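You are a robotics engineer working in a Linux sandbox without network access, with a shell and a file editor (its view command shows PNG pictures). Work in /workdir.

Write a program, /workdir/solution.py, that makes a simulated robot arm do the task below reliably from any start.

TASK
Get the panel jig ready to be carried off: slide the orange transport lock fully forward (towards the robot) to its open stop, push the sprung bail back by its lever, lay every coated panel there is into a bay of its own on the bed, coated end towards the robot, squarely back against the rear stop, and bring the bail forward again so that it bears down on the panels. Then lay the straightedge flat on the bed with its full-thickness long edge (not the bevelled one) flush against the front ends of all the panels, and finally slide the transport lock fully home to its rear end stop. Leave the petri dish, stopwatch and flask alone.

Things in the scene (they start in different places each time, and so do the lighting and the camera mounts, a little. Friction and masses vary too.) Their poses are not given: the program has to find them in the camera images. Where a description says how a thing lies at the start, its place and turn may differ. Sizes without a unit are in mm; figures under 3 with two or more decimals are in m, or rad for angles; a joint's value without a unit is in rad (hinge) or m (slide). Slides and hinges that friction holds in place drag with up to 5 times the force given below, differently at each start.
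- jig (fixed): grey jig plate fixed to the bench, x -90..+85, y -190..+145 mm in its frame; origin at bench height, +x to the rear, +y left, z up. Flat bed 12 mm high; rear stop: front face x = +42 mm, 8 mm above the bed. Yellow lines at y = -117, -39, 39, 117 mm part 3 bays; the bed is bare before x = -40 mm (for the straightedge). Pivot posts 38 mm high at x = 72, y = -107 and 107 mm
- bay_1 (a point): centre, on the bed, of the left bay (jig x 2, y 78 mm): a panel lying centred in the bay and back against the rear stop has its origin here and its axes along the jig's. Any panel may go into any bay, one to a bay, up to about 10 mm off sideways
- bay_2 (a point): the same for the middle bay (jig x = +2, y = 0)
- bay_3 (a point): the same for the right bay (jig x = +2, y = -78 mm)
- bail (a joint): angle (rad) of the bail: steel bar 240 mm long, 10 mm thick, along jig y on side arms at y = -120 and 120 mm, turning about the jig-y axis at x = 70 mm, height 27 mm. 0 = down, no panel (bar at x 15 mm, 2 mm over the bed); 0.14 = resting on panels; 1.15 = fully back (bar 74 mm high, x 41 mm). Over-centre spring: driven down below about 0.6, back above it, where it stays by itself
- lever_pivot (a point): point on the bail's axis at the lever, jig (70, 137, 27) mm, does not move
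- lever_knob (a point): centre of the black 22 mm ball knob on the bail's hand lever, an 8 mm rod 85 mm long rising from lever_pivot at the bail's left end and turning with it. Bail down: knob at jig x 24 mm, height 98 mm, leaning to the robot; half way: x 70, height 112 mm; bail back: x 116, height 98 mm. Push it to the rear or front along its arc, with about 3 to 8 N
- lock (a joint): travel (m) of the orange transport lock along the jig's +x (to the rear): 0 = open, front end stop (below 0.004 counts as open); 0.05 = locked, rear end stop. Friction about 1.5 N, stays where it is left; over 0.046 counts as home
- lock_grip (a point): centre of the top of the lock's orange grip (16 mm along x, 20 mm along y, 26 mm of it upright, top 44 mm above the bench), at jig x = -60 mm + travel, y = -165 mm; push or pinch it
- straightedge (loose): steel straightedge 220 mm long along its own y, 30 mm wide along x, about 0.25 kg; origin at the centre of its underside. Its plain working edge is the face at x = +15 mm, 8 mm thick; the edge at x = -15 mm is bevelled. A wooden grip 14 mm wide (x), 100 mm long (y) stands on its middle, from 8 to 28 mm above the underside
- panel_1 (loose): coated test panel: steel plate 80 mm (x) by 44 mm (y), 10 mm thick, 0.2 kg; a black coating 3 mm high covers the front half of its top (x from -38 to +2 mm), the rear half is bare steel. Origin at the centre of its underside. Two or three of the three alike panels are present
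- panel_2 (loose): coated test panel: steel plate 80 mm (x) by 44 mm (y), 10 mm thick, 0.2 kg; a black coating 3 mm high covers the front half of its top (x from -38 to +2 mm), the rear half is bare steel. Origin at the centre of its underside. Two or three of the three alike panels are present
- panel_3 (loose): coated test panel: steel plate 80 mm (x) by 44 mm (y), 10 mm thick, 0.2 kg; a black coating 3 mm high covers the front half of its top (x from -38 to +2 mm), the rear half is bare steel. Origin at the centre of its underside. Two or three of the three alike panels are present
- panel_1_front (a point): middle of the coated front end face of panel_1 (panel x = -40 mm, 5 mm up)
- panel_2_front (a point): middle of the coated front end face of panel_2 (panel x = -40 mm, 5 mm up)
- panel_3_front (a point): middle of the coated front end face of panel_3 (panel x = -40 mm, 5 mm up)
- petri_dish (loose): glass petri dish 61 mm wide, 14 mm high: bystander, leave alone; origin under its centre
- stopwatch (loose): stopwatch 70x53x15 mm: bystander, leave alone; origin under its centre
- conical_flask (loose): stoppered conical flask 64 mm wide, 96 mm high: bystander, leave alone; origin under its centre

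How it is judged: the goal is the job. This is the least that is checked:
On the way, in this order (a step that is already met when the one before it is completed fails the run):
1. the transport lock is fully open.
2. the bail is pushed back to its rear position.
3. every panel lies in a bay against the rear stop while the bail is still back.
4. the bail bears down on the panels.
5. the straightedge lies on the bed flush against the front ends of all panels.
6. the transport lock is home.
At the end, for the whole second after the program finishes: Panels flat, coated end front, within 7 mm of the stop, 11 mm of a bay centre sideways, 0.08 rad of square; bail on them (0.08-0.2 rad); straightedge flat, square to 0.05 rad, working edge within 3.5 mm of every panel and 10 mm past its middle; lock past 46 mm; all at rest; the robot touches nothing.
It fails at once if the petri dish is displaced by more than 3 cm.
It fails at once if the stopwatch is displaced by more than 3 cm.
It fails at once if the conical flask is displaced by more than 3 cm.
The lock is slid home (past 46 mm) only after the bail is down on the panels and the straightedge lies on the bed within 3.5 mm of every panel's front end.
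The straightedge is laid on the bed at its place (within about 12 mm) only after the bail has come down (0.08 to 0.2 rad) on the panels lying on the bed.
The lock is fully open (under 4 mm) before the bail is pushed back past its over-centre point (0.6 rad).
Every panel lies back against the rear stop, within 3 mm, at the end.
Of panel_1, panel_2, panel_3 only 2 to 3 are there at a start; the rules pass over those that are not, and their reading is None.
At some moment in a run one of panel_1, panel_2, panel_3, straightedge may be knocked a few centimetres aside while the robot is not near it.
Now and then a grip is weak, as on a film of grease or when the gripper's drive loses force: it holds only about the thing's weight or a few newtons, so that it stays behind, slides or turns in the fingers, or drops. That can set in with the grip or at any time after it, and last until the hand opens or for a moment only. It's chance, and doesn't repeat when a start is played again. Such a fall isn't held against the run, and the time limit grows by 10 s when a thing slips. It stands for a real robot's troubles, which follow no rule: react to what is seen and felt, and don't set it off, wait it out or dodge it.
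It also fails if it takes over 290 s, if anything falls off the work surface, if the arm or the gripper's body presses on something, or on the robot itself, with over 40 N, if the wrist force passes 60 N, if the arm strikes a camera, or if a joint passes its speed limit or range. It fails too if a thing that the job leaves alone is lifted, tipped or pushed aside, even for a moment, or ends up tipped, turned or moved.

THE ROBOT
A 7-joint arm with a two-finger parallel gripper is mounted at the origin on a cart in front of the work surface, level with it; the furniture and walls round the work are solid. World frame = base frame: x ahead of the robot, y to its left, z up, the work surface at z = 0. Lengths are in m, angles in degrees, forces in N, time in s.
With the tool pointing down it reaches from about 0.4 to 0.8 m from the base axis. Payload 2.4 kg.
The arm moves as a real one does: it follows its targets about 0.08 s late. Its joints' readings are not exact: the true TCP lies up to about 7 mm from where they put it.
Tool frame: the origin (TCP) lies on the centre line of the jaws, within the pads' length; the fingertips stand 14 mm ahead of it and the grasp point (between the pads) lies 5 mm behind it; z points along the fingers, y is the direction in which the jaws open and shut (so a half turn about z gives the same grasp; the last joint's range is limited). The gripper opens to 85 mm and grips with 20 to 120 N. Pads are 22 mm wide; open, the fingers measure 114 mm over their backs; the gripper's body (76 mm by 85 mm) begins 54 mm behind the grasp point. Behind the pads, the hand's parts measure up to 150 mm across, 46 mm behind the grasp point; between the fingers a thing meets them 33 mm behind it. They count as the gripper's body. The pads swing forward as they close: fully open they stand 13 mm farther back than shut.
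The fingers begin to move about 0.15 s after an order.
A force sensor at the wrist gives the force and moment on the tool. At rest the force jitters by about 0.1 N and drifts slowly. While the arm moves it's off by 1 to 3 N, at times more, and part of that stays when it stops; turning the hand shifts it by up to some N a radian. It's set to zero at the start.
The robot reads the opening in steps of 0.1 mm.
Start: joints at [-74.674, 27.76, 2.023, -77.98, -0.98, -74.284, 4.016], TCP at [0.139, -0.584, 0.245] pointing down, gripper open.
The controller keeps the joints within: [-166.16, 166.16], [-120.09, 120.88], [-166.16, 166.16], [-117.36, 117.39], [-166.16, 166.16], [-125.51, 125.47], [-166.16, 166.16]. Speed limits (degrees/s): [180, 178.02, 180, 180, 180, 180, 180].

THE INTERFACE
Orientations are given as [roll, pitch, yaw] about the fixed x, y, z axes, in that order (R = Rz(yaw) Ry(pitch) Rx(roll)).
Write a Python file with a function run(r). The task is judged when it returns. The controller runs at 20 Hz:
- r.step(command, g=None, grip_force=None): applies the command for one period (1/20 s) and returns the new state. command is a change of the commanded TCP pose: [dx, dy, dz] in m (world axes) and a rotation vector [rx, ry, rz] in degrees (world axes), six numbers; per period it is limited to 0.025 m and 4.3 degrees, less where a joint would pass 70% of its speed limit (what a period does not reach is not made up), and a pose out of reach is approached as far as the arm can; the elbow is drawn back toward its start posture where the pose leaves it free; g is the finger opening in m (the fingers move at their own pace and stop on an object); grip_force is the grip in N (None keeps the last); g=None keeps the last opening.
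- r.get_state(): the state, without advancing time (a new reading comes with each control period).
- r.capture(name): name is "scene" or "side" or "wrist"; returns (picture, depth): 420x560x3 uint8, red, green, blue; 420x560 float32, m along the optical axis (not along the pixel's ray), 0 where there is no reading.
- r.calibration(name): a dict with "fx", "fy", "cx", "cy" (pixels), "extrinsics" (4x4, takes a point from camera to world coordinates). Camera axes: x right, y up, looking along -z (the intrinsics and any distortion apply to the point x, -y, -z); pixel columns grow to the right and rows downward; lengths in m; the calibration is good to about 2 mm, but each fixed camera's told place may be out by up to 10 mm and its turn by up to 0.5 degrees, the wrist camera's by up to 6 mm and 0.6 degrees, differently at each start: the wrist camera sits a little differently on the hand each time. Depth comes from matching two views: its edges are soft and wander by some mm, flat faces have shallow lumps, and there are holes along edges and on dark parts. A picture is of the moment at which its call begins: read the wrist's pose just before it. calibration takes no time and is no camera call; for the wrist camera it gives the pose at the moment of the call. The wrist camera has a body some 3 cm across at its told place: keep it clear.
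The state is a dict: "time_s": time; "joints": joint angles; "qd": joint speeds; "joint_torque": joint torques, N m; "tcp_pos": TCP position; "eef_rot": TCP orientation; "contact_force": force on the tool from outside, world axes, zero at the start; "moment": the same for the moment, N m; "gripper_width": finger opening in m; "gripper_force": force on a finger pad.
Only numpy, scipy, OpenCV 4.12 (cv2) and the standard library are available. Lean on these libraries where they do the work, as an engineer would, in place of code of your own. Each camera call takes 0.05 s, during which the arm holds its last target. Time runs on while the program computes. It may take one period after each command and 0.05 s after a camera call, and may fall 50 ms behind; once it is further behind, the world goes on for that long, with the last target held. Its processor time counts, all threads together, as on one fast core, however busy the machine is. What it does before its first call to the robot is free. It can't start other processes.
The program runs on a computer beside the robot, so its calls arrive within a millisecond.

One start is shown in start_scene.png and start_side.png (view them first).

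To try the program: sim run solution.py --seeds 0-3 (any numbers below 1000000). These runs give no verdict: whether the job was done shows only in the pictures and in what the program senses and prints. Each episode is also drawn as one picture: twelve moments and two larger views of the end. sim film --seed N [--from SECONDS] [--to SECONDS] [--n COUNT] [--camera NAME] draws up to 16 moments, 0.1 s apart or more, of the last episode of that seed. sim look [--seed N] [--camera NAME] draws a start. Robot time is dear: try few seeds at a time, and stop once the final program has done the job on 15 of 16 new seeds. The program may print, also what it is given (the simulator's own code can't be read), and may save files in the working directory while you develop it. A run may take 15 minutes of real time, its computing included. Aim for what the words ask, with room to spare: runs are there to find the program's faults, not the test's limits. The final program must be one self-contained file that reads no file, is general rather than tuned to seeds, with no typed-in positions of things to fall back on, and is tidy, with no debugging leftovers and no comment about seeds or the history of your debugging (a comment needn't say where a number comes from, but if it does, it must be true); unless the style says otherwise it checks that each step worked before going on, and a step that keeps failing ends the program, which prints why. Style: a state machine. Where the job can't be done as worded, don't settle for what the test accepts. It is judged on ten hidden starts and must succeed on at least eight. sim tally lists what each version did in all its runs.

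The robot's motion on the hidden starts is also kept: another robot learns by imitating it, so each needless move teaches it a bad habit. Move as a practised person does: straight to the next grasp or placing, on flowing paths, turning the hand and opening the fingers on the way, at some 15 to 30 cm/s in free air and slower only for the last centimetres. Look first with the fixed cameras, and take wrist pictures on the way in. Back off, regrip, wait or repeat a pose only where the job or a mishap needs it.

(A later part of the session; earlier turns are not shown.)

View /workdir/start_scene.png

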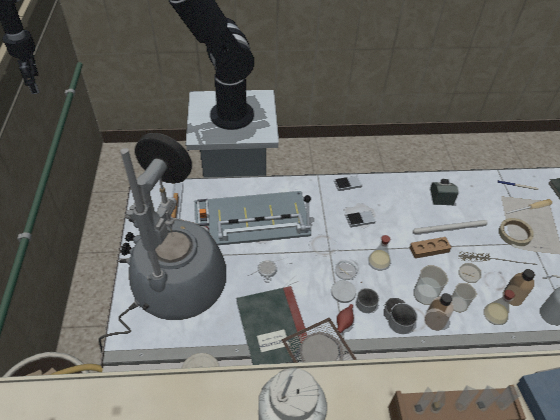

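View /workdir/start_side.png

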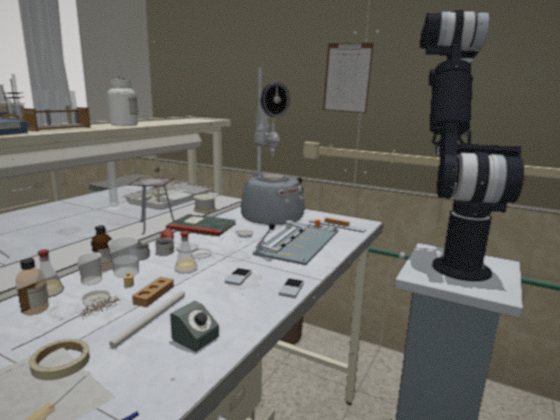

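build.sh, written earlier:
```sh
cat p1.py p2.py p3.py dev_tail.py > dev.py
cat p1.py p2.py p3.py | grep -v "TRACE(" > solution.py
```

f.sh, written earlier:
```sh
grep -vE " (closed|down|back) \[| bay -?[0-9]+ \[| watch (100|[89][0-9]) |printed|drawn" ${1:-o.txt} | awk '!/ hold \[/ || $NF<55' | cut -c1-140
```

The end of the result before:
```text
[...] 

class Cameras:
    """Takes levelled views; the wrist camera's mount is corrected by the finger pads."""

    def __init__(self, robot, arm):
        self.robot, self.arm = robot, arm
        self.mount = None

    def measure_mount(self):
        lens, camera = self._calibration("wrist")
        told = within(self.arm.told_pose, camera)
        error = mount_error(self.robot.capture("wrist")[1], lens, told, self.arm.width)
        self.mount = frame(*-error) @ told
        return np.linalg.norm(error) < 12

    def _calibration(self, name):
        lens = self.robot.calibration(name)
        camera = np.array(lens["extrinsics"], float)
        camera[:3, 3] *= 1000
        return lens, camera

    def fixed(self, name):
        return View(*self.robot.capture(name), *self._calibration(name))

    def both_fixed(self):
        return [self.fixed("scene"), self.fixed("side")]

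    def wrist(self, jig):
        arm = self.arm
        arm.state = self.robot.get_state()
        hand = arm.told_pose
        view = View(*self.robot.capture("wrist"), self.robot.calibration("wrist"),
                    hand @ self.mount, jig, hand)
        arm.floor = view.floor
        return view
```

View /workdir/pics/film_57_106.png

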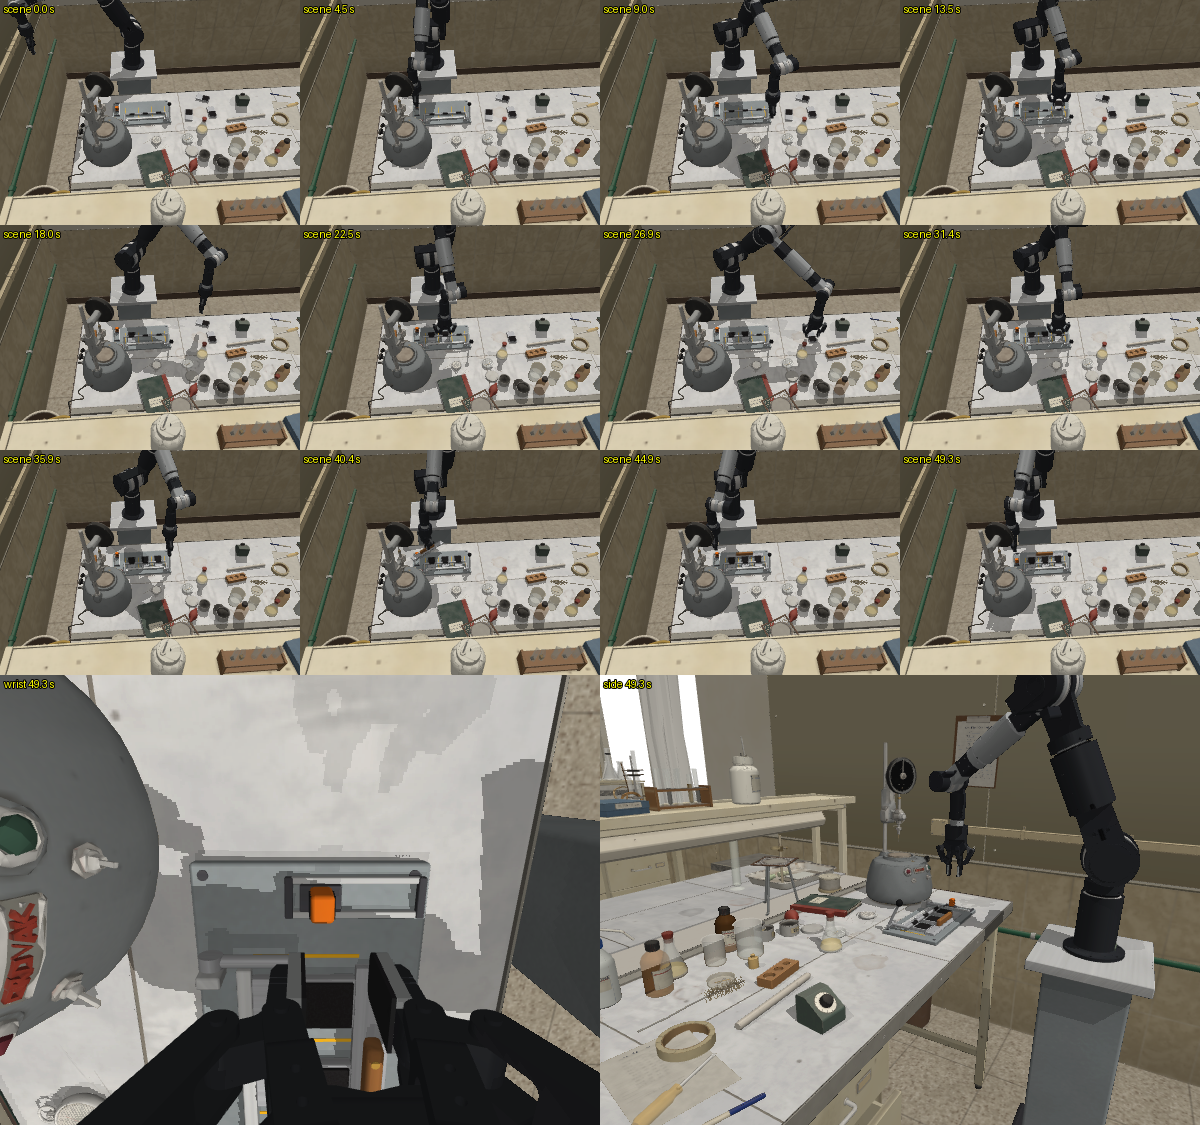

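```bash
cd /workdir && sim run dev.py --seeds 106,108 > o2.txt 2>&1 || true; cat o2.txt | cut -c1-170; cat pk.py lg.py; ls -t d | head -3
```

```text
seed 106: ran (50.19 s, 0.34 s of it while the program computed)
  peaks (forces smoothed over 0.04 s; joint_speed as a share of its limit): {'wrist_N': 15.61, 'joint_speed': 0.57}
  printed:
    KEY 06468
      0.0 s  found the jig and 3 panels
      5.8 s  lock open (0.6 mm)
      9.4 s  bail back (65.5 degrees)
          10.80 found [508.2 323.    0.2  -9.1   0.2   0.1] [-1.8 -3.   0.2 -9.1  0.2  0.1]
          10.80 grasp 29.6 [-3.   0.  13.8  0.  -0.   0. ] 58
          12.15 closed [  3.6  -0.3 -13.6  -0.   -0.    0. ] 42.1 [-0.9 -0.3  2.5]
          12.55 hold [ 0.5  0.8 -0.2 -0.7 -0.1  0.1] 42.1 61.8
          14.05 hold [-0.  -0.   0.   0.  -0.2  0.2] 42.1 61.8
          15.25 back [-0.  -0.9  1.1 -0.1  0.   0.2] [-5.4 -0.4 -0.7]
          16.25 bay -78 [-0.2 -1.5  0.2  1.1 -0.1 -0.3] 0.7
     16.2 s  panel seated in the bay at y = -78 mm
          18.00 found [ 376.3  428.7    0.3 -114.9    0.1    0.2] [-11.  -13.8   0.3  -6.9  -0.2   0.1]
          18.00 grasp 31.4 [-3.   0.  13.8  0.  -0.  -0. ] 58
          19.90 closed [  3.3  -0.4 -14.6   0.    0.   -0.1] 42.0 [-0.2 -0.7  8.6]
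          20.30 hold [ 0.   0.8 -0.2 -0.8 -0.2 -0. ] 42.0 60.9
          21.90 hold [ 0.  -0.1  0.   0.3 -0.6 -0.4] 42.0 60.9
          23.10 back [-0.   0.4  0.9  0.1  0.   0.2] [-5.2 -0.9 -0.9]
          24.10 bay -78 [-1.1 -1.1  0.1  0.6  0.1 -0. ] 0.7
          24.10 bay 0 [-0.2  0.8  0.1  0.7 -0.1 -0.2] 0.7
     24.1 s  panel seated in the bay at y = 0 mm
          26.45 found [ 494.1  459.     0.2 -179.1   -0.2    0. ] [ 3.9  3.   0.2  0.9  0.2 -0. ]
          26.45 grasp 39.9 [-3.  -0.  13.8  0.   0.  -0. ] 58
          27.80 closed [  3.1   0.7 -14.5  -0.1   0.    0. ] 41.9 [ 0.6 -0.3  2.5]
          28.20 hold [-0.5 -0.  -0.2 -1.  -0.2  0.1] 41.9 62.3
          30.60 hold [-0.2 -0.1  0.1 -0.  -0.2 -0.7] 41.9 62.3
          31.75 back [-0.3 -0.8  0.5 -0.1 -0.1  0.2] [-6.5 -1.   0.6]
          32.75 bay -78 [ 0.5 -1.6  0.1  0.8 -0.2 -0.2] 0.7
          32.75 bay 0 [-0.9  0.9  0.1  0.7  0.2  0. ] 0.7
          32.75 bay 78 [ 0.1 -0.8  0.2  0.9  0.3  0. ] 0.7
     32.7 s  panel seated in the bay at y = 78 mm
          34.00 bay 0 [-0.4  0.5  0.   0.3  0.2  0.2] 0.7
          34.00 bay 78 [-0.5 -1.6  0.2 -0.1 -0.2  0. ] 0.7
          36.05 bay 78 [-0.2 -1.3  0.2  0.3  0.1  0.1] 0.8
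     36.0 s  bail down on the panels (8.5 degrees)
          37.95 found [ 459.2 -226.1    0.4   95.7    0.2    0.1] 1.7
          37.95 grasp 53.0 [  0.    0.   30.4 -90.    0.    0. ] 32
          38.95 watch 93 93
          38.95 watch 95 95
          38.95 watch 99 99
          39.35 closed [ -0.7  -0.1 -30.4  90.   -0.    0.1] 12.2 [-1.6 -0.1 16. ]
          39.80 hold [-0.3  0.7 -0.4  0.1 -0.1 -0.1] 12.2 59.8
          41.35 hold [ 0.5  0.   0.1 -0.3  0.1 -0.2] 12.2 59.8
          41.40 watch 94 94
          41.40 watch 93 93
          41.40 watch 93 93
          42.45 down [-5.2  0.1  0.1 -0.  -0.   0.1] [-1.3  1.2 15.6]
          43.75 back [ 4.2  0.4 -1.  -0.1  0.   0.3] [-6.2  0.2  7.7] 22.0
          44.40 edge [ 0.1 -0.2  0.2 -0.   0.   0.3]
     44.4 s  straightedge flush (widest gap -0.0 mm)
          46.10 watch 96 96
          46.10 watch 99 99
          46.10 watch 99 99
          46.10 watch 100 100
     48.6 s  lock home (49.8 mm)
          48.70 watch 97 97
          48.70 watch 99 99
          48.70 watch 99 99
          48.70 watch 100 100
     48.6 s  the jig is ready to be carried off
seed 108: ran (43.75 s, 0.45 s of it while the program computed)
  peaks (forces smoothed over 0.04 s; joint_speed as a share of its limit): {'wrist_N': 15.73, 'joint_speed': 0.53}
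  printed:
    KEY 06629
      0.0 s  found the jig and 2 panels
      6.0 s  lock open (0.3 mm)
      9.6 s  bail back (65.5 degrees)
          10.78 found [364.6 271.5   0.3 -28.1  -0.3  -0. ] [-16.1   3.2   0.3  -4.1  -0.2  -0.1]
          10.78 grasp 35.8 [-3.   0.  13.8  0.  -0.   0. ] 58
          12.13 closed [  3.1   0.1 -14.3  -0.   -0.1   0. ] 42.0 [0.5 0.2 3.8]
          12.53 hold [-0.1 -0.1 -0.3 -0.7 -0.  -0. ] 42.0 60.9
          13.88 hold [ 0.1  0.2 -0.  -0.3 -0.3  0.1] 42.0 60.9
          15.08 back [-0.2 -0.1  1.  -0.   0.   0.2] [-5.5 -0.2 -1.3]
          16.08 bay -78 [-0.5 -0.   0.2  0.4 -0.2 -0. ] 0.7
     16.0 s  panel seated in the bay at y = -78 mm
          18.88 found [ 486.1  439.4    0.3 -143.3    0.1   -0. ] [  6.5 -11.3   0.3   0.7  -0.1   0.1]
          18.88 grasp inf [-3.  -0.  13.8  0.   0.  -0. ] 58
          20.23 closed [  3.4  -0.1 -14.4  -0.1  -0.1   0. ] 42.0 [ 0.4 -0.6  9. ]
          20.63 hold [-0.6  0.4 -0.3 -0.9  0.   0. ] 42.0 61.1
          23.48 hold [ 0.  -0.1  0.1  0.5 -0.4 -0.5] 42.0 61.1
          24.68 back [-0.3 -0.9  0.3 -0.1 -0.1  0.2] [-5.6 -0.9  1. ]
          25.86 bay -78 [-0.2  0.2  0.   1.3  0.2  0.1] 0.7
          25.86 bay 78 [-0.2 -0.7  0.2  0.6 -0.1 -0.2] 0.6
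     25.8 s  panel seated in the bay at y = 78 mm
          27.06 bay 78 [-0.8 -1.5  0.1 -0.4 -0.  -0.1] 0.7
          29.11 bay 78 [ 0.4 -1.6  0.2  0.5  0.1 -0. ] 0.8
     29.1 s  bail down on the panels (8.5 degrees)
          31.06 found [ 487.4 -280.7    0.3   92.3    0.2    0. ] 2.2
          31.06 grasp 62.0 [  0.   -0.   30.4 -90.    0.    0. ] 32
          32.06 watch 98 98
          32.06 watch 88 88
          32.46 closed [ -0.6   0.2 -30.6  90.1  -0.    0.1] 12.2 [-1.1  0.5 14.4]
          32.91 hold [-0.4  0.6 -0.  -0.4  0.1  0.2] 12.2 60.1
          34.61 hold [ 0.3 -0.2  0.1 -0.1  0.2 -0.6] 12.2 60.1
          34.66 watch 94 94
          34.66 watch 84 84
          35.66 down [-5.2  0.2  0.3  0.  -0.   0.1] [-1.1 -0.3 17. ]
          37.01 back [ 4.6  0.4 -0.9 -0.   0.   0.3] [-5.7 -0.3  5.4] 22.0
          37.66 edge [ 0.3  0.5  0.2 -0.1  0.  -0.3]
     37.6 s  straightedge flush (widest gap -0.2 mm)
          39.36 watch 90 90
          39.36 watch 99 99
          39.36 watch 99 99
     42.2 s  lock home (49.7 mm)
          42.26 watch 89 89
          42.26 watch 99 99
          42.26 watch 100 100
     42.2 s  the jig is ready to be carried off
seed 106 drawn, picture: /workdir/pics/film_59_106.png
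seed 108 drawn, picture: /workdir/pics/film_59_108.png
2 run
import pickle,glob,numpy as np,sys
for f in sorted(glob.glob('d/run_*')):
    log,_=pickle.load(open(f,'rb'))
    F=np.array([s['contact_force'] for c,g,s in log]);g=np.array([g for c,g,s in log])*1e3;t=np.array([s['time_s'] for c,g_,s in log]);n=np.linalg.norm(F,axis=1);z=np.array([s['tcp_pos'][2] for c,g_,s in log])
    o=[]
    for name,m in(('lever up',(g>30.5)&(g<33.5)&(t<12)&(z>.08)),('lever dn',(g>30.5)&(g<33.5)&(t>12)&(z>.08)),('lock',abs(g-28)<.1),('grip',g==0)):
        i=np.argmax(n*m);o.append(f'{name} {t[i]:.1f} {F[i].round()}')
    print(f[6:11],*o)
import sys,pickle,numpy as np
np.set_printoptions(suppress=True,precision=1,linewidth=200)
log,shots=pickle.load(open(f'd/run_{sys.argv[1]}.pk','rb'))
for c,g,s in log:
    if float(sys.argv[2])<=s['time_s']<=float(sys.argv[3]):print('%.2f'%s['time_s'],np.array(c)*[1e3,1e3,1e3,1,1,1],s['tcp_pos']*1e3,'%.1f'%s['eef_rot'][2],s['contact_force'],'g%.0f w%.1f f%.0f'%(g*1e3,s['gripper_width']*1e3,s['gripper_force']))
run_06468.pk
run_06629.pk
run_58035.pk
```

```bash
cd /workdir && cat build.sh; cat > sag_tail.py <<'EOF'

_check = Job.check_hold
_slips = [3, 5, 7, 7, 7, 7, 7, 7]
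def _sagging(self, part):
    import sys
    view = _check(self, part)
    caller = sys._getframe(1).f_code.co_name
    if caller == "carry_to_free_bay" and _slips and self.setbacks["lay_panel"] + len(self.filled) < 9:
        if not getattr(self, "_did", None) == len(self.filled):
            self._did = len(self.filled)
            s = _slips.pop(0)
            self.held = frame(z=s) @ self.held
            self.say(f"INJECT panel {s}")
    if caller == "lay_straightedge" and not getattr(self, "_dids", False):
        self._dids = True
        self.held = frame(z=9) @ self.held
        self.say("INJECT edge 9")
    return view
Job.check_hold = _sagging
EOF
cat dev.py sag_tail.py > sag.py; sim run sag.py --seeds 107 > o2.txt 2>&1; sh f.sh o2.txt
```

```text
cat p1.py p2.py p3.py dev_tail.py > dev.py
cat p1.py p2.py p3.py | grep -v "TRACE(" > solution.py
seed 107: ran (26.43 s, 0.78 s of it while the program computed)
  peaks (forces smoothed over 0.04 s; joint_speed as a share of its limit): {'wrist_N': 20.49, 'joint_speed': 0.33}
    KEY 88400
      0.0 s  found the jig and 3 panels
      6.1 s  lock open (0.9 mm)
      9.7 s  bail back (65.5 degrees)
          10.77 found [536.4 272.5   0.2 -22.5  -0.    0.2] [-13.    5.7   0.2   1.5  -0.1   0.1]
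          10.77 grasp 17.5 [-3.   0.  13.8  0.  -0.   0. ] 58
     14.1 s  INJECT panel 3
     16.2 s  panel seated in the bay at y = -78 mm
          17.62 found [426.9 311.2   0.2  17.5   0.1   0.2] [-7.6  0.3  0.2 -6.5  0.1  0.1]
          17.62 grasp 44.0 [-3.   0.  13.8  0.  -0.   0. ] 58
     20.4 s  INJECT panel 5
     22.1 s  lay_panel: the panel at y = 0 mm lies 2.5 mm short of the stop, 0.2 mm aside and 0.4 degrees askew
     22.4 s  pick_panel: no panel is seen where one was expected
     22.8 s  pick_panel: no panel is seen where one was expected
     23.3 s  pick_panel: no panel is seen where one was expected
     23.9 s  pick_panel: no panel is seen where one was expected
     24.4 s  pick_panel: no panel is seen where one was expected
     24.9 s  pick_panel: no panel is seen where one was expected
     24.9 s  giving up: pick_panel keeps failing
1 run
```

```bash
cd /workdir && python3 sh.py 88400 22 25; cat p1.py; cat dev_tail.py sh.py
```

View /workdir/pics/a.png

```text
"""Make the panel jig ready to be carried off.

The fixed cameras give the layout, the wrist camera the exact poses on the way in, and
the wrist force the last millimetres. `Job` is the state machine that ties them together.

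Lengths are in mm and angles in degrees, except at the calls to the robot. Poses are 4x4
matrices with z measured from the bench. The "hand" frame is the tool frame turned upright:
origin at the TCP, x towards the wrist camera, y along the jaws' travel, z up the hand.
"""
from collections import Counter, deque
from dataclasses import dataclass

import cv2
import numpy as np
from numpy.lib.stride_tricks import sliding_window_view
from scipy import ndimage, signal
from scipy.spatial.transform import Rotation

cv2.setNumThreads(1)

# The jig, in its own frame. Rectangles are (x_min, x_max, y_min, y_max).
BED, BED_Z = (-90, 85, -190, 145), 12
BED_TOP = (-88.6, 83.6, -188.6, 143.6)      # inside the rounded rim
STOP, STOP_Z = (42, 54, -108, 108), 20
LINES_Y = (-117, -39, 39, 117)
BAY_X, BAYS_Y = 2, (-78, 78, 0)             # two panels go into the outer bays
PIVOT_X, PIVOT_Z = 70, 27
LEVER_Y, LEVER_LENGTH, LEVER_LEAN, KNOB_RADIUS = 137, 85, -32.8, 11
BAR_ARM, BAR_LEAN, BAR_RADIUS = 55.6, -98.3, 5
BAIL_DOWN, BAIL_ON_PANELS, BAIL_BACK = 0.0, 8.0, 65.9
LOCK_X, LOCK_Y, LOCK_TOP, LOCK_LENGTH, LOCK_TRAVEL = -60, -165, 44, 16, 50

# The panels and the straightedge, each in its own frame.
PANEL_LENGTH, COATING_X, COATING_TOP = 80, -18, 13
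WORKING_EDGE_X, WOOD_TOP = 15, 28

# The hand, in the hand frame.
PAD_HALF_WIDTH, PAD_LENGTH = 11, 37.5
CAMERA_AT = (79, 16, 130)
UPRIGHT = np.diag([1.0, -1.0, -1.0, 1.0])

# Where things are looked for: distance from the arm's base, and a rectangle in the world.
REACH = (250, 800)
WORKSPACE = (*REACH, -650, 650)


# ---------------------------------------------------------------- geometry

def frame(x=0.0, y=0.0, z=0.0, yaw=0.0, tilt_x=0.0, tilt_y=0.0):
    """The pose turned by `yaw` about z and then tilted by a rotation vector."""
    pose = np.eye(4)
    turns = Rotation.from_rotvec([[tilt_x, tilt_y, 0], [0, 0, yaw]], degrees=True).as_matrix()
    pose[:3, :3] = turns[0] @ turns[1]
    pose[:3, 3] = x, y, z
    return pose


def coords(pose, near_yaw=0.0):
    """The arguments of `frame` for a pose, with the yaw nearest to `near_yaw`."""
    x, y, z, w = Rotation.from_matrix(pose[:3, :3]).as_quat()
    yaw = np.degrees(2 * np.arctan2(z, w))
    axis = np.array([-pose[1, 2], pose[0, 2]])
    tilt = axis / max(np.linalg.norm(axis), 1e-9) * tilt_of(pose)
    return np.array([*pose[:3, 3], near_yaw + wrap(yaw - near_yaw), *tilt])


def tilt_of(pose):
    return np.degrees(np.arccos(np.clip(pose[2, 2], -1, 1)))


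def wrap(angle):
    return (angle + 180) % 360 - 180


def within(base, pose):
    """`pose` as seen from the frame `base`."""
    return np.linalg.solve(base, pose)


def raised(pose, dz):
    return frame(z=dz) @ pose


def at_height(pose, z):
    x, y, _, yaw = coords(pose)[:4]
    return frame(x, y, z, yaw)


def levelled(pose):
    """The pose without its tilt, if that is too small to be more than noise."""
    return frame(*coords(pose)[:4]) if tilt_of(pose) < 2.5 else pose


def place(pose, points):
    return np.asarray(points) @ pose[:3, :3].T + pose[:3, 3]


def local(pose, points):
    return (np.asarray(points) - pose[:3, 3]) @ pose[:3, :3]


def apart(a, b):
    """Horizontal distance between two poses."""
    return np.linalg.norm(a[:2, 3] - b[:2, 3])


def inside(rect, points, margin=0.0):
    x, y = points[..., 0], points[..., 1]
    return ((x > rect[0] - margin) & (x < rect[1] + margin)
            & (y > rect[2] - margin) & (y < rect[3] + margin))


def grid(rect, z, step):
    """Points covering a rectangle at height z, indexed [x, y]."""
    x, y = np.meshgrid(np.arange(rect[0], rect[1] + 1e-6, step),
                       np.arange(rect[2], rect[3] + 1e-6, step), indexing="ij")
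    return np.stack([x, y, np.full_like(x, z)], axis=-1)


def patches(*faces):
    return np.vstack([grid(rect, z, 2.5).reshape(-1, 3) for rect, z in faces])


def on_arc(radius, angle, y):
    """Jig-frame point at `radius` from the bail's axis, `angle` rearwards of upright."""
    angle = np.radians(angle)
    return np.array([PIVOT_X + radius * np.sin(angle), y, PIVOT_Z + radius * np.cos(angle)])


def tip_depth(opening):
    """How far the fingertips stand below the TCP; they swing on an arc as the jaws open."""
    return np.sqrt(57.1 ** 2 - (opening / 2 - 5) ** 2) - 42.7


def robust_solve(matrix, values, scale, prior=0.0):
    """Linear least squares with Cauchy weights; `prior` holds unobserved unknowns at zero."""
    weights = 1 / (1 + (values / (3 * scale)) ** 2)
    damping = np.eye(matrix.shape[1]) * (prior + 1e-6)
    for _ in range(6):
        weighted = matrix.T * weights
        solution = np.linalg.solve(weighted @ matrix + damping, weighted @ values)
        weights = 1 / (1 + ((values - matrix @ solution) / scale) ** 2)
    return solution


@dataclass(frozen=True, eq=False)
class Part:
    """A loose thing: how it looks from above and how it may be gripped."""
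    name: str
    outline: tuple        # of the steel's top face
    top: float            # height of that face
    surface: np.ndarray   # points on the upper faces, well clear of their edges
    width: float          # between the pads
    tip_z: float          # height of the fingertips over its underside when gripped
    grip_yaws: tuple
    grip_shifts: tuple    # along the hand's x, best first
    openings: tuple       # on the way in, best first


PANEL = Part("panel", (-40, 40, -22, 22), 10,
             patches(((-32, -4, -15, 15), COATING_TOP), ((8, 35, -16, 16), 10)),
             width=44, tip_z=2.0, grip_yaws=(0,),
             grip_shifts=(-3, -10, -17, -24, 6, 14, 22), openings=(58, 52))
STRAIGHTEDGE = Part("straightedge", (-13, 15, -110, 110), 8,
                    patches(((-5, 7.5, -102, -64), 8), ((-5, 7.5, 64, 102), 8)),
                    width=14, tip_z=16.0, grip_yaws=(-90, 90),
                    grip_shifts=(0, -10, 10, -20, 20, -32, 32), openings=(32, 24))


# ---------------------------------------------------------------- perception

class View:
    """One picture with a 3-D point for each pixel, levelled so that the bench is z = 0."""

    def __init__(self, picture, depth, lens, camera, jig=None, hand=None):
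        self.picture, self.lens, self.hand = picture, lens, hand
        self.depth = cv2.medianBlur(depth, 3) * np.float32(1000)
        self.depth[self.depth == 0] = np.nan
        self.camera = camera
        self.floor = self._level(jig)
        if hand is not None:
            self.hand = frame(z=-self.floor) @ hand

    def _level(self, jig):
        """Correct the camera's pose by the bench's plane; return that plane's told height."""
        points = self.cloud(6).reshape(-1, 3)
        radius = np.hypot(points[:, 0], points[:, 1])
        points = points[(abs(points[:, 2]) < 40) & (radius > REACH[0]) & (radius < REACH[1])]
        if len(points) < 100:
            return 0.0
        error = points[:, 2] - support(jig, points)
        counts, edges = np.histogram(error, 40, (-30, 30))
        mode = edges[np.argmax(ndimage.gaussian_filter1d(counts * 1.0, 1))] + 0.75
        centre = points.mean(axis=0) if self.hand is None else self.hand[:3, 3]
        matrix = np.c_[points[:, :2] - centre[:2], np.ones(len(points))]
        noise = 3.0 if self.hand is None else 0.7
        slope_x, slope_y, rest = robust_solve(matrix, error - mode, noise)
        tilt = frame(tilt_x=-np.degrees(slope_y), tilt_y=np.degrees(slope_x))
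        self.camera = frame(*centre - [0, 0, mode + rest]) @ tilt @ frame(*-centre) @ self.camera
        return mode + rest

    def points_at(self, rows, cols):
        lens, depth = self.lens, self.depth[rows, cols]
        return place(self.camera, np.stack([(cols - lens["cx"]) / lens["fx"] * depth,
                                            (lens["cy"] - rows) / lens["fy"] * depth, -depth], -1))

    def cloud(self, stride):
        height, width = self.depth.shape
        return self.points_at(*np.mgrid[:height:stride, :width:stride])

    def pixels(self, points):
        """Row and column where each point appears, and whether that is in the picture."""
        lens, seen = self.lens, local(self.camera, points)
        ahead = np.maximum(-seen[..., 2], 1.0)
        cols = np.rint(lens["cx"] + lens["fx"] * seen[..., 0] / ahead).astype(int)
        rows = np.rint(lens["cy"] - lens["fy"] * seen[..., 1] / ahead).astype(int)
        height, width = self.depth.shape
        shown = (rows >= 0) & (rows < height) & (cols >= 0) & (cols < width)
        return rows * shown, cols * shown, shown

    def rise(self, pose, points):
        """How far what is seen at points of the frame `pose` lies above them (NaN: unknown)."""
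        rows, cols, shown = self.pixels(place(pose, points))
        height = local(pose, self.points_at(rows, cols))[..., 2]
        return np.where(shown, height - points[..., 2], np.nan)

    def shade(self, points):
        """Log brightness at world points."""
        rows, cols, _ = self.pixels(points)
        return np.log(self.picture[rows, cols].mean(axis=-1) + 10)

    def coloured(self, saturation):
        """Mask of the orange and brown pixels."""
        hsv = cv2.cvtColor(cv2.blur(self.picture, (3, 3)), cv2.COLOR_RGB2HSV)
        return cv2.inRange(hsv, (3, saturation, 25), (19, 255, 255))

    def sharp_points(self, stride, jump):
        """The cloud without the smear along depth edges."""
        depth = np.nan_to_num(self.depth[::stride, ::stride])
        sharp = cv2.morphologyEx(depth, cv2.MORPH_GRADIENT, np.ones((3, 3))) < jump
        return self.points_at(*np.multiply(np.nonzero(sharp & (depth > 0)), stride))

    def solid_points(self):
        """What the wrist camera sees apart from the hand itself."""
        points = self.sharp_points(3, 15)
        near = local(self.hand, points)
        return points[~(inside((-45, 45, -85, 85), near) & (near[:, 2] > -22))]


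def support(jig, points):
    """Height of the bench or the bed under each point."""
    if jig is None:
        return np.zeros(points.shape[:-1])
    return BED_Z * inside(BED, local(jig, points))


def mount_error(depth, lens, camera_in_hand, opening):
    """Where the wrist camera's told mount makes the pads appear, less where they are."""
    rows, cols = np.nonzero((depth > 0) & (depth < 0.2))
    d = depth[rows, cols] * 1000
    points = place(camera_in_hand, np.c_[(cols - lens["cx"]) / lens["fx"] * d,
                                         (lens["cy"] - rows) / lens["fy"] * d, -d])
    pad_back = PAD_LENGTH - tip_depth(opening)
    error = np.zeros(3)
    for window in (9, 9, 4, 3):
        x, y, z = (points - error).T
        middle = abs(z - pad_back + PAD_LENGTH / 2) < 9
        behind_face = abs(y) - opening / 2
        faces = middle & (abs(x + 1) < 4) & (abs(behind_face) < window)
        shift = np.mean([np.median(side * behind_face[faces & (side * y > 0)]) for side in (1, -1)])
        in_pad = abs(abs(y - shift) - opening / 2 - 3.5) < 2
        flank = x[in_pad & middle & (abs(x - PAD_HALF_WIDTH) < window)]
        across = np.median(flank) - PAD_HALF_WIDTH
        back = z[in_pad & (abs(x - across - 2) < 6) & (abs(z - pad_back) < window)]
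        error += across, shift, np.median(back) - pad_back
    return error


def outline_offsets(view, pose, rect, top, span):
    """Look within `span` of a top face's outline for the step down from it.

    Returns rows (x, y, normal x, normal y, offset, 1) and the number of places looked at.
    """
    step, drop, run = max(0.5, span / 20), 3.0, 6
    pitch = max(2.0, (rect[3] - rect[2]) / 60)
    xs, ys = np.arange(rect[0] + 4, rect[1] - 3, pitch), np.arange(rect[2] + 4, rect[3] - 3, pitch)
    samples = np.array([(x, y, top, 0, side, 0) for y, side in zip(rect[2:], (-1, 1)) for x in xs]
                       + [(x, y, top, side, 0, 0) for x, side in zip(rect[:2], (-1, 1)) for y in ys])
    points, normals = samples[:, :3], samples[:, 3:]
    offsets = np.arange(-span - run * step, span + run * step, step)
    rise = view.rise(pose, points[:, None] + offsets[:, None] * normals[:, None])
    on, off = (rise > -drop) & (rise < 5.5), rise <= -drop
    on_behind = sliding_window_view(on, run, axis=1)[:, :-run]
    on_ahead, off_ahead = (sliding_window_view(mask, run, axis=1)[:, run:] for mask in (on, off))
    level = sliding_window_view(rise > -1.4, run, axis=1)[:, :-run].any(-1)
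    edge = (level & on_behind[..., -1] & (on_behind.sum(-1) >= run - 2)
            & ~on_ahead[..., :3].any(-1) & (off_ahead.sum(-1) >= 2))
    offsets = offsets[run - 1:-run] + step / 2
    found = offsets[np.argmin(np.where(edge, abs(offsets), np.inf), axis=1)]
    # Where a side wall faces the camera, the step is seen that far down the wall.
    sight = local(pose, view.camera[:3, 3]) - points
    found -= drop * np.maximum((sight * normals).sum(1) / sight[:, 2], 0)
    return np.c_[points[:, :2], normals[:, :2], found, np.ones(len(found))][edge.any(axis=1)], len(points)


def line_offsets(view, jig, span):
    """Rows (x, y, 0, 1, offset, 0) for the yellow lines on the bed."""
    offsets = np.arange(-span - 2, span + 2.1, 0.5)
    points = np.array([(x, y, BED_Z) for x in range(-36, 37, 4) for y in LINES_Y], float)
    rows, cols, shown = view.pixels(place(jig, points[:, None] + offsets[:, None] * [0, 1, 0]))
    yellow = shown & (cv2.inRange(cv2.cvtColor(view.picture[rows, cols], cv2.COLOR_RGB2HSV),
                                  (15, 90, 30), (35, 255, 255)) > 0)
    width = yellow.sum(axis=1)
    found = yellow @ offsets / np.maximum(width, 1)
    zeros = np.zeros(len(found))
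    return np.c_[points[:, :2], zeros, zeros + 1, found, zeros][width >= 3]


def align(pose, rows, span):
    """Slide and turn `pose` to take up measured offsets; also count those that then agree.

    Soft depth edges make every outline a little too small, so its swell is solved for too.
    """
    x, y, normal_x, normal_y, offset, stepped = rows.T
    matrix = np.c_[normal_x, normal_y, (x * normal_y - y * normal_x) / 50, stepped / 3]
    dx, dy, turn, _ = solution = robust_solve(matrix, offset, span / 4, prior=0.5)
    return pose @ frame(dx, dy, 0, np.degrees(turn / 50)), np.sum(abs(offset - matrix @ solution) < 2)


def fit_surface(view, pose, part, span):
    """Lift and tilt `pose` until the part's upper faces meet what is seen within `span`."""
    rise = view.rise(pose, part.surface)
    seen = abs(rise) < span
    if seen.sum() < 20:
        return pose
    matrix = np.c_[part.surface[seen, :2], np.ones(seen.sum())]
    slope_x, slope_y, dz = robust_solve(matrix, rise[seen], span / 6, prior=0.01)
    return pose @ frame(z=dz, tilt_x=np.degrees(slope_y), tilt_y=-np.degrees(slope_x))


def shown_share(view, pose, part):
    """Share of a part's upper faces that nothing hides from the camera."""
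    return np.mean(view.rise(pose, part.surface) < 8)


def fit_part(view, part, guess):
    """The exact pose of a part that lies near `guess`, or None if it is not there."""
    pose = guess
    for span in (10, 6, 3):
        pose = fit_surface(view, pose, part, span)
        rows, total = outline_offsets(view, pose, part.outline, part.top, span)
        pose, agreeing = align(pose, rows, span)
    rise = view.rise(pose, part.surface)
    matching = np.sum(abs(rise) < 1.8)
    if agreeing > 0.2 * total and matching > max(0.2 * len(rise), 0.8 * np.sum(rise < 4)):
        return pose
    return None


def fit_jig(view, guess, spans):
    """The jig's pose corrected by its edges, stop and lines, or None if too little is seen."""
    pose = guess
    for span in spans:
        rows = [outline_offsets(view, pose, BED_TOP, BED_Z, span)[0], line_offsets(view, pose, span)]
        if span < 10:
            rows.append(outline_offsets(view, pose, STOP, STOP_Z, span)[0])
        pose, agreeing = align(pose, np.vstack(rows), span)
    return pose if agreeing > 40 else None


def templates(plus, minus, yaws, step, size):
    """For each yaw, a kernel giving the mean over one region less the mean over another."""
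    cells = grid((-size, size, -size, size), 0, step)
    masks = [(plus(turned), minus(turned)) for turned in (local(frame(yaw=yaw), cells) for yaw in yaws)]
    return np.array([a / a.sum() - b / b.sum() for a, b in masks], np.float32)


def correlate(image, kernels):
    padded = np.pad(image.astype(np.float32), kernels.shape[1] // 2, mode="edge")
    return signal.fftconvolve(padded[None], kernels[:, ::-1, ::-1], mode="valid", axes=(1, 2))


JIG_CELL, JIG_YAWS = 6, np.arange(-30, 31, 3)
JIG_SHAPES = templates(lambda p: inside(BED, p), lambda p: inside(BED, p, 24) & ~inside(BED, p),
                       JIG_YAWS, JIG_CELL, 240)
PANEL_CELL, PANEL_YAWS = 4, np.arange(0, 180, 12)
PANEL_SHAPES = templates(lambda p: inside(PANEL.outline, p, -2),
                         lambda p: inside(PANEL.outline, p, 14) & ~inside(PANEL.outline, p, 5),
                         PANEL_YAWS, PANEL_CELL, 64)
PANEL_HALVES = templates(lambda p: inside((6, 38, -18, 18), p), lambda p: inside((-36, 0, -18, 18), p),
                         PANEL_YAWS, PANEL_CELL, 44)


def find_jig(views):
    """Rough pose of the jig from the fixed cameras: the plate-sized step on the bench."""
    cells = grid(WORKSPACE, BED_Z, JIG_CELL)
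    heights = np.array([view.rise(np.eye(4), cells) + BED_Z for view in views])
    raised = np.where(abs(heights) < 32, np.clip(heights / 6 - 1, -1, 1), 0).mean(axis=0)
    score = correlate(raised, JIG_SHAPES)
    k, i, j = np.unravel_index(np.argmax(score), score.shape)
    return frame(*cells[i, j, :2], 0, JIG_YAWS[k]) if score[k, i, j] > 0.6 else None


def find_panels(view, area, jig):
    """(score, rough pose) of what looks like a panel: a raised oblong with one dark half."""
    cells = grid(area, 0, PANEL_CELL)
    cells[..., 2] = support(jig, cells) + PANEL.top
    height = view.rise(np.eye(4), cells) + PANEL.top
    nearest = ndimage.distance_transform_edt(np.isnan(height), return_distances=False, return_indices=True)
    height = height[tuple(nearest)]
    shape = correlate(np.where(height < 26, np.clip((height - 2) / 6, 0, 1), 0), PANEL_SHAPES)
    halves = correlate(view.shade(cells), PANEL_HALVES)
    score = np.where((shape > 0.35) & (abs(halves) > 0.15), shape + 0.4 * np.minimum(abs(halves), 1.2), 0)
    panels = []
    while score.max() > 0.6:
        k, i, j = best = np.unravel_index(np.argmax(score), score.shape)
        pose = frame(*cells[i, j] - [0, 0, PANEL.top], PANEL_YAWS[k] + (0 if halves[best] > 0 else 180))
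        panels.append((score[best], pose))
        score[:, inside(PANEL.outline, local(pose, cells), 18)] = 0
    return panels


def panels_on_bench(views, jig):
    """Rough poses of the panels beside the jig, seen well by one fixed camera or fairly by both."""
    def same(a, b):
        # The cameras may agree on the coating and yet differ on which side the bare steel lies.
        return min(apart(a, b), apart(a @ frame(COATING_X), b @ frame(COATING_X))) < 38
    sightings = sorted((sighting for view in views for sighting in find_panels(view, WORKSPACE, None)),
                       key=lambda sighting: -sighting[0])
    panels = []
    while sightings:
        score, pose = sightings.pop(0)
        others = [sighting for sighting in sightings if not same(pose, sighting[1])]
        if (score > (0.92 if len(others) < len(sightings) else 1.05) and np.hypot(*pose[:2, 3]) < REACH[1]
                and not inside(BED, local(jig, pose[:3, 3]), 10)):
            panels.append(pose)
        sightings = others
    return panels


def tall_things(view):
    """Points on whatever stands high enough on the bench to meet the wrist camera."""
    points = view.sharp_points(1, 25)
    return points[inside(WORKSPACE, points) & (points[:, 2] > 115) & (points[:, 2] < 260)]


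def fit_panel(view, guess):
    """Exact pose of a panel from a rough one that may be at the wrong height."""
    rise = view.rise(guess, PANEL.surface)
    rise = rise[abs(rise) < 20]
    return fit_part(view, PANEL, guess @ frame(z=np.median(rise))) if len(rise) else None


def near_lock(jig, points):
    return inside((LOCK_X, LOCK_X + LOCK_TRAVEL, LOCK_Y, LOCK_Y), local(jig, points), 15)


def find_straightedge(view, jig, shortest=45):
    """Rough pose of the straightedge, up to a half turn: the wooden bar nearest the jig."""
    wood = view.coloured(90 if view.hand is None else 55)
    if view.hand is not None:
        wood[cv2.morphologyEx(np.nan_to_num(view.depth), cv2.MORPH_GRADIENT, np.ones((3, 3))) > 6] = 0
    rows, cols = np.nonzero(wood)
    points = view.points_at(rows, cols)
    radius = np.hypot(points[:, 0], points[:, 1])
    # The fixed cameras cannot tell the lock from the wood anywhere on the jig.
    lock = inside(BED, local(jig, points), 20) if view.hand is None else near_lock(jig, points)
    keep = (points[:, 2] > 17) & (points[:, 2] < 80) & (radius > REACH[0]) & (radius < REACH[1]) & ~lock
    mask = np.zeros(view.depth.shape, np.uint8)
    mask[rows[keep], cols[keep]] = 1
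    _, labels = cv2.connectedComponents(cv2.dilate(mask, np.ones((5, 5))))
    points, labels = points[keep], labels[rows[keep], cols[keep]]
    bars = []
    for label in np.flatnonzero(np.bincount(labels, minlength=1) > 25):
        blob = points[labels == label]
        axis = cv2.fitLine(blob.astype(np.float32), cv2.DIST_HUBER, 0, 0.01, 0.01).ravel()[:3]
        pose = frame(*blob.mean(axis=0), np.degrees(np.arctan2(-axis[0], axis[1])))
        pose = pose @ frame(tilt_x=np.degrees(np.arcsin(axis[2])))
        blob = local(pose, blob)
        top = np.percentile(blob[:, 2], 80)
        low, high = np.percentile(blob[blob[:, 2] > top - 3], (2, 98), axis=0)
        if shortest < high[1] - low[1] < 125 and tilt_of(pose) < 30:
            bars.append(pose @ frame(*(low + high)[:2] / 2, top - WOOD_TOP))
    return min(bars, key=lambda bar: apart(bar, jig), default=None)


def fit_straightedge(view, guess):
    """Exact pose of the straightedge, +x towards the edge that keeps its full thickness."""
    pose = fit_surface(view, guess, STRAIGHTEDGE, 6)
    strip = patches(((10, 12.5, -102, -64), STRAIGHTEDGE.top), ((10, 12.5, 64, 102), STRAIGHTEDGE.top))
    choices = [pose, pose @ frame(yaw=180)]
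    sags = [view.rise(choice, strip) for choice in choices]
    sags = [np.mean(sag[abs(sag) < 10]) if np.any(abs(sag) < 10) else np.nan for sag in sags]
    if not abs(sags[0] - sags[1]) > 0.7:
        return None
    return fit_part(view, STRAIGHTEDGE, choices[np.argmax(sags)])


def lock_travel(view, jig):
    """How far the lock stands from its open stop, or None if its grip is not seen."""
    points = local(jig, view.points_at(*np.nonzero(view.coloured(70))))
    top = points[near_lock(np.eye(4), points) & (abs(points[:, 2] - LOCK_TOP) < 2.5), 0]
    if len(top) < 40:
        return None
    low, high = np.percentile(top, (3, 97))
    return (low + high) / 2 - LOCK_X if high - low > 0.65 * LOCK_LENGTH else None


def bail_angle(view, jig):
    """The bail's angle from its bar, or None if the bar is not seen."""
    points = local(jig, view.cloud(3).reshape(-1, 3))
    points = points[inside((0, PIVOT_X - 15, -110, 110), points)]
    angles = np.arange(BAIL_DOWN - 3, BAIL_BACK + 4, 0.5)
    radius = np.hypot(points[:, 0] - PIVOT_X, points[:, 2] - PIVOT_Z)
    points = points[abs(radius - BAR_ARM) < BAR_RADIUS - 1]
    counts = []
    for angle in angles:
        x, _, z = (points - on_arc(BAR_ARM, BAR_LEAN + angle, 0)).T
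        counts.append(np.sum(np.exp(-(np.hypot(x, z) - BAR_RADIUS) ** 2)[z > 2]))
    return angles[np.argmax(counts)] if max(counts) > 20 else None


def bed_taken(view, jig, rect):
    """Whether something of a panel's height lies on this part of the bed."""
    points = local(jig, view.solid_points())
    return np.sum(inside(rect, points) & (points[:, 2] > BED_Z + 6) & (points[:, 2] < BED_Z + 16)) > 25


def fine_detail(picture):
    """Edges in the log brightness, in which a shadow leaves only its outline."""
    shade = np.log(picture.mean(axis=-1, dtype=np.float32) + 10)
    return cv2.GaussianBlur(shade, (0, 0), 0.7) - cv2.GaussianBlur(shade, (0, 0), 2)


def brownness(picture):
    red, green, blue = cv2.split(cv2.GaussianBlur(picture.astype(np.float32), (0, 0), 0.7))
    return (red - blue) / (red + green + blue + 20)


class BedWatch:
    """Remembers how the laid things look to the scene camera, to notice when one is knocked."""

    SEARCH = 4      # pixels

    def __init__(self, view, jig, bays, with_straightedge):
        # The dark coatings show how far out the scene camera's told place is.
        shifts = grid((-24, 24, -24, 24), 0, 3).reshape(-1, 1, 3)
        coatings = patches(*[((-34, 2, y - 18, y + 18), BED_Z + COATING_TOP) for y in bays])[::4]
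        shift = shifts[np.argmin(view.shade(place(jig, coatings + shifts)).mean(axis=1))]
        regions = [(fine_detail, (-38, 6, y - 27, y + 27), COATING_TOP) for y in bays]
        if with_straightedge:
            regions.append((brownness, (-75, -31, -66, 66), WOOD_TOP))
        self.patches, pad = [], self.SEARCH
        for feature, rect, top in regions:
            rows, cols, _ = view.pixels(place(jig, patches((rect, BED_Z + top)) + shift))
            window = tuple(slice(max(index.min() - pad, 0), index.max() + pad + 1) for index in (rows, cols))
            self.patches.append((feature, window, feature(view.picture[window])[pad:-pad, pad:-pad]))

    def disturbed(self, picture):
        """Whether any patch no longer matches, or matches better somewhere else."""
        for feature, window, look in self.patches:
            match = cv2.matchTemplate(feature(picture[window]), look, cv2.TM_CCOEFF_NORMED)
            TRACE('watch', round(100 * match[self.SEARCH, self.SEARCH]), round(100 * match.max()))
            if match[self.SEARCH, self.SEARCH] < max(match.max() - 0.05, 0.45):
                return True
        return False


import pickle
np.set_printoptions(suppress=True,precision=1,linewidth=200)
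_J=[None]
def TRACE(*a):
    print('      %.2f'%_J[0].get_state()['time_s'],*[round(float(x),1) if isinstance(x,(float,np.floating)) else x for x in a])
class Rec:
    def __init__(s,r): s.r=r;s.log=[];s.shots=[]
    def get_state(s): return s.r.get_state()
    def calibration(s,n): return s.r.calibration(n)
    def step(s,c,g=None,f=None):
        st=s.r.step(c,g,f);s.log.append((c,g,st));return st
    def capture(s,n):
        st=s.r.get_state();c=s.r.calibration(n);im=s.r.capture(n);s.shots.append((n,st,c,(im[0],im[1])));return im
def run(r):
    import traceback
    key='%05d'%int(abs(r.calibration('scene')['extrinsics'][:3,3].sum())*1e7%1e5); print('KEY',key)
    q=Rec(r);_J[0]=r
    try: Job(q).run()
    except Exception: print(traceback.format_exc())
    finally: pickle.dump((q.log,[(n,st,c,(cv2.imencode('.jpg',im[0],[1,97])[1],cv2.imencode('.png',np.clip(im[1]*2e4,0,65535).astype('u2'))[1])) for n,st,c,im in q.shots]),open(f'd/run_{key}.pk','wb'))
import sys,pickle,cv2,numpy as np
log,shots=pickle.load(open(f'd/run_{sys.argv[1]}.pk','rb'))
shots=[(n,st,c,(cv2.imdecode(i[0],1),None)) for n,st,c,i in shots]
a,b=(float(sys.argv[2]),float(sys.argv[3])) if len(sys.argv)>2 else (0.1,999)
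ims=[]
for n,st,c,(im,dep) in shots:
    if a<=st['time_s']<=b:
        im=cv2.convertScaleAbs(im[...,::-1].copy(),alpha=1.3);cv2.putText(im,'%.2f z%.0f'%(st['time_s'],st['tcp_pos'][2]*1e3),(5,25),0,.8,(0,0,255),2);ims.append(im)
k=5 if len(ims)>9 else 3
while len(ims)%k:ims.append(ims[0]*0)
o=np.vstack([np.hstack(ims[i:i+k]) for i in range(0,len(ims),k)])
cv2.imwrite('pics/a.png',cv2.resize(o,None,fx=.7,fy=.7,interpolation=cv2.INTER_AREA) if k==5 else o)
```

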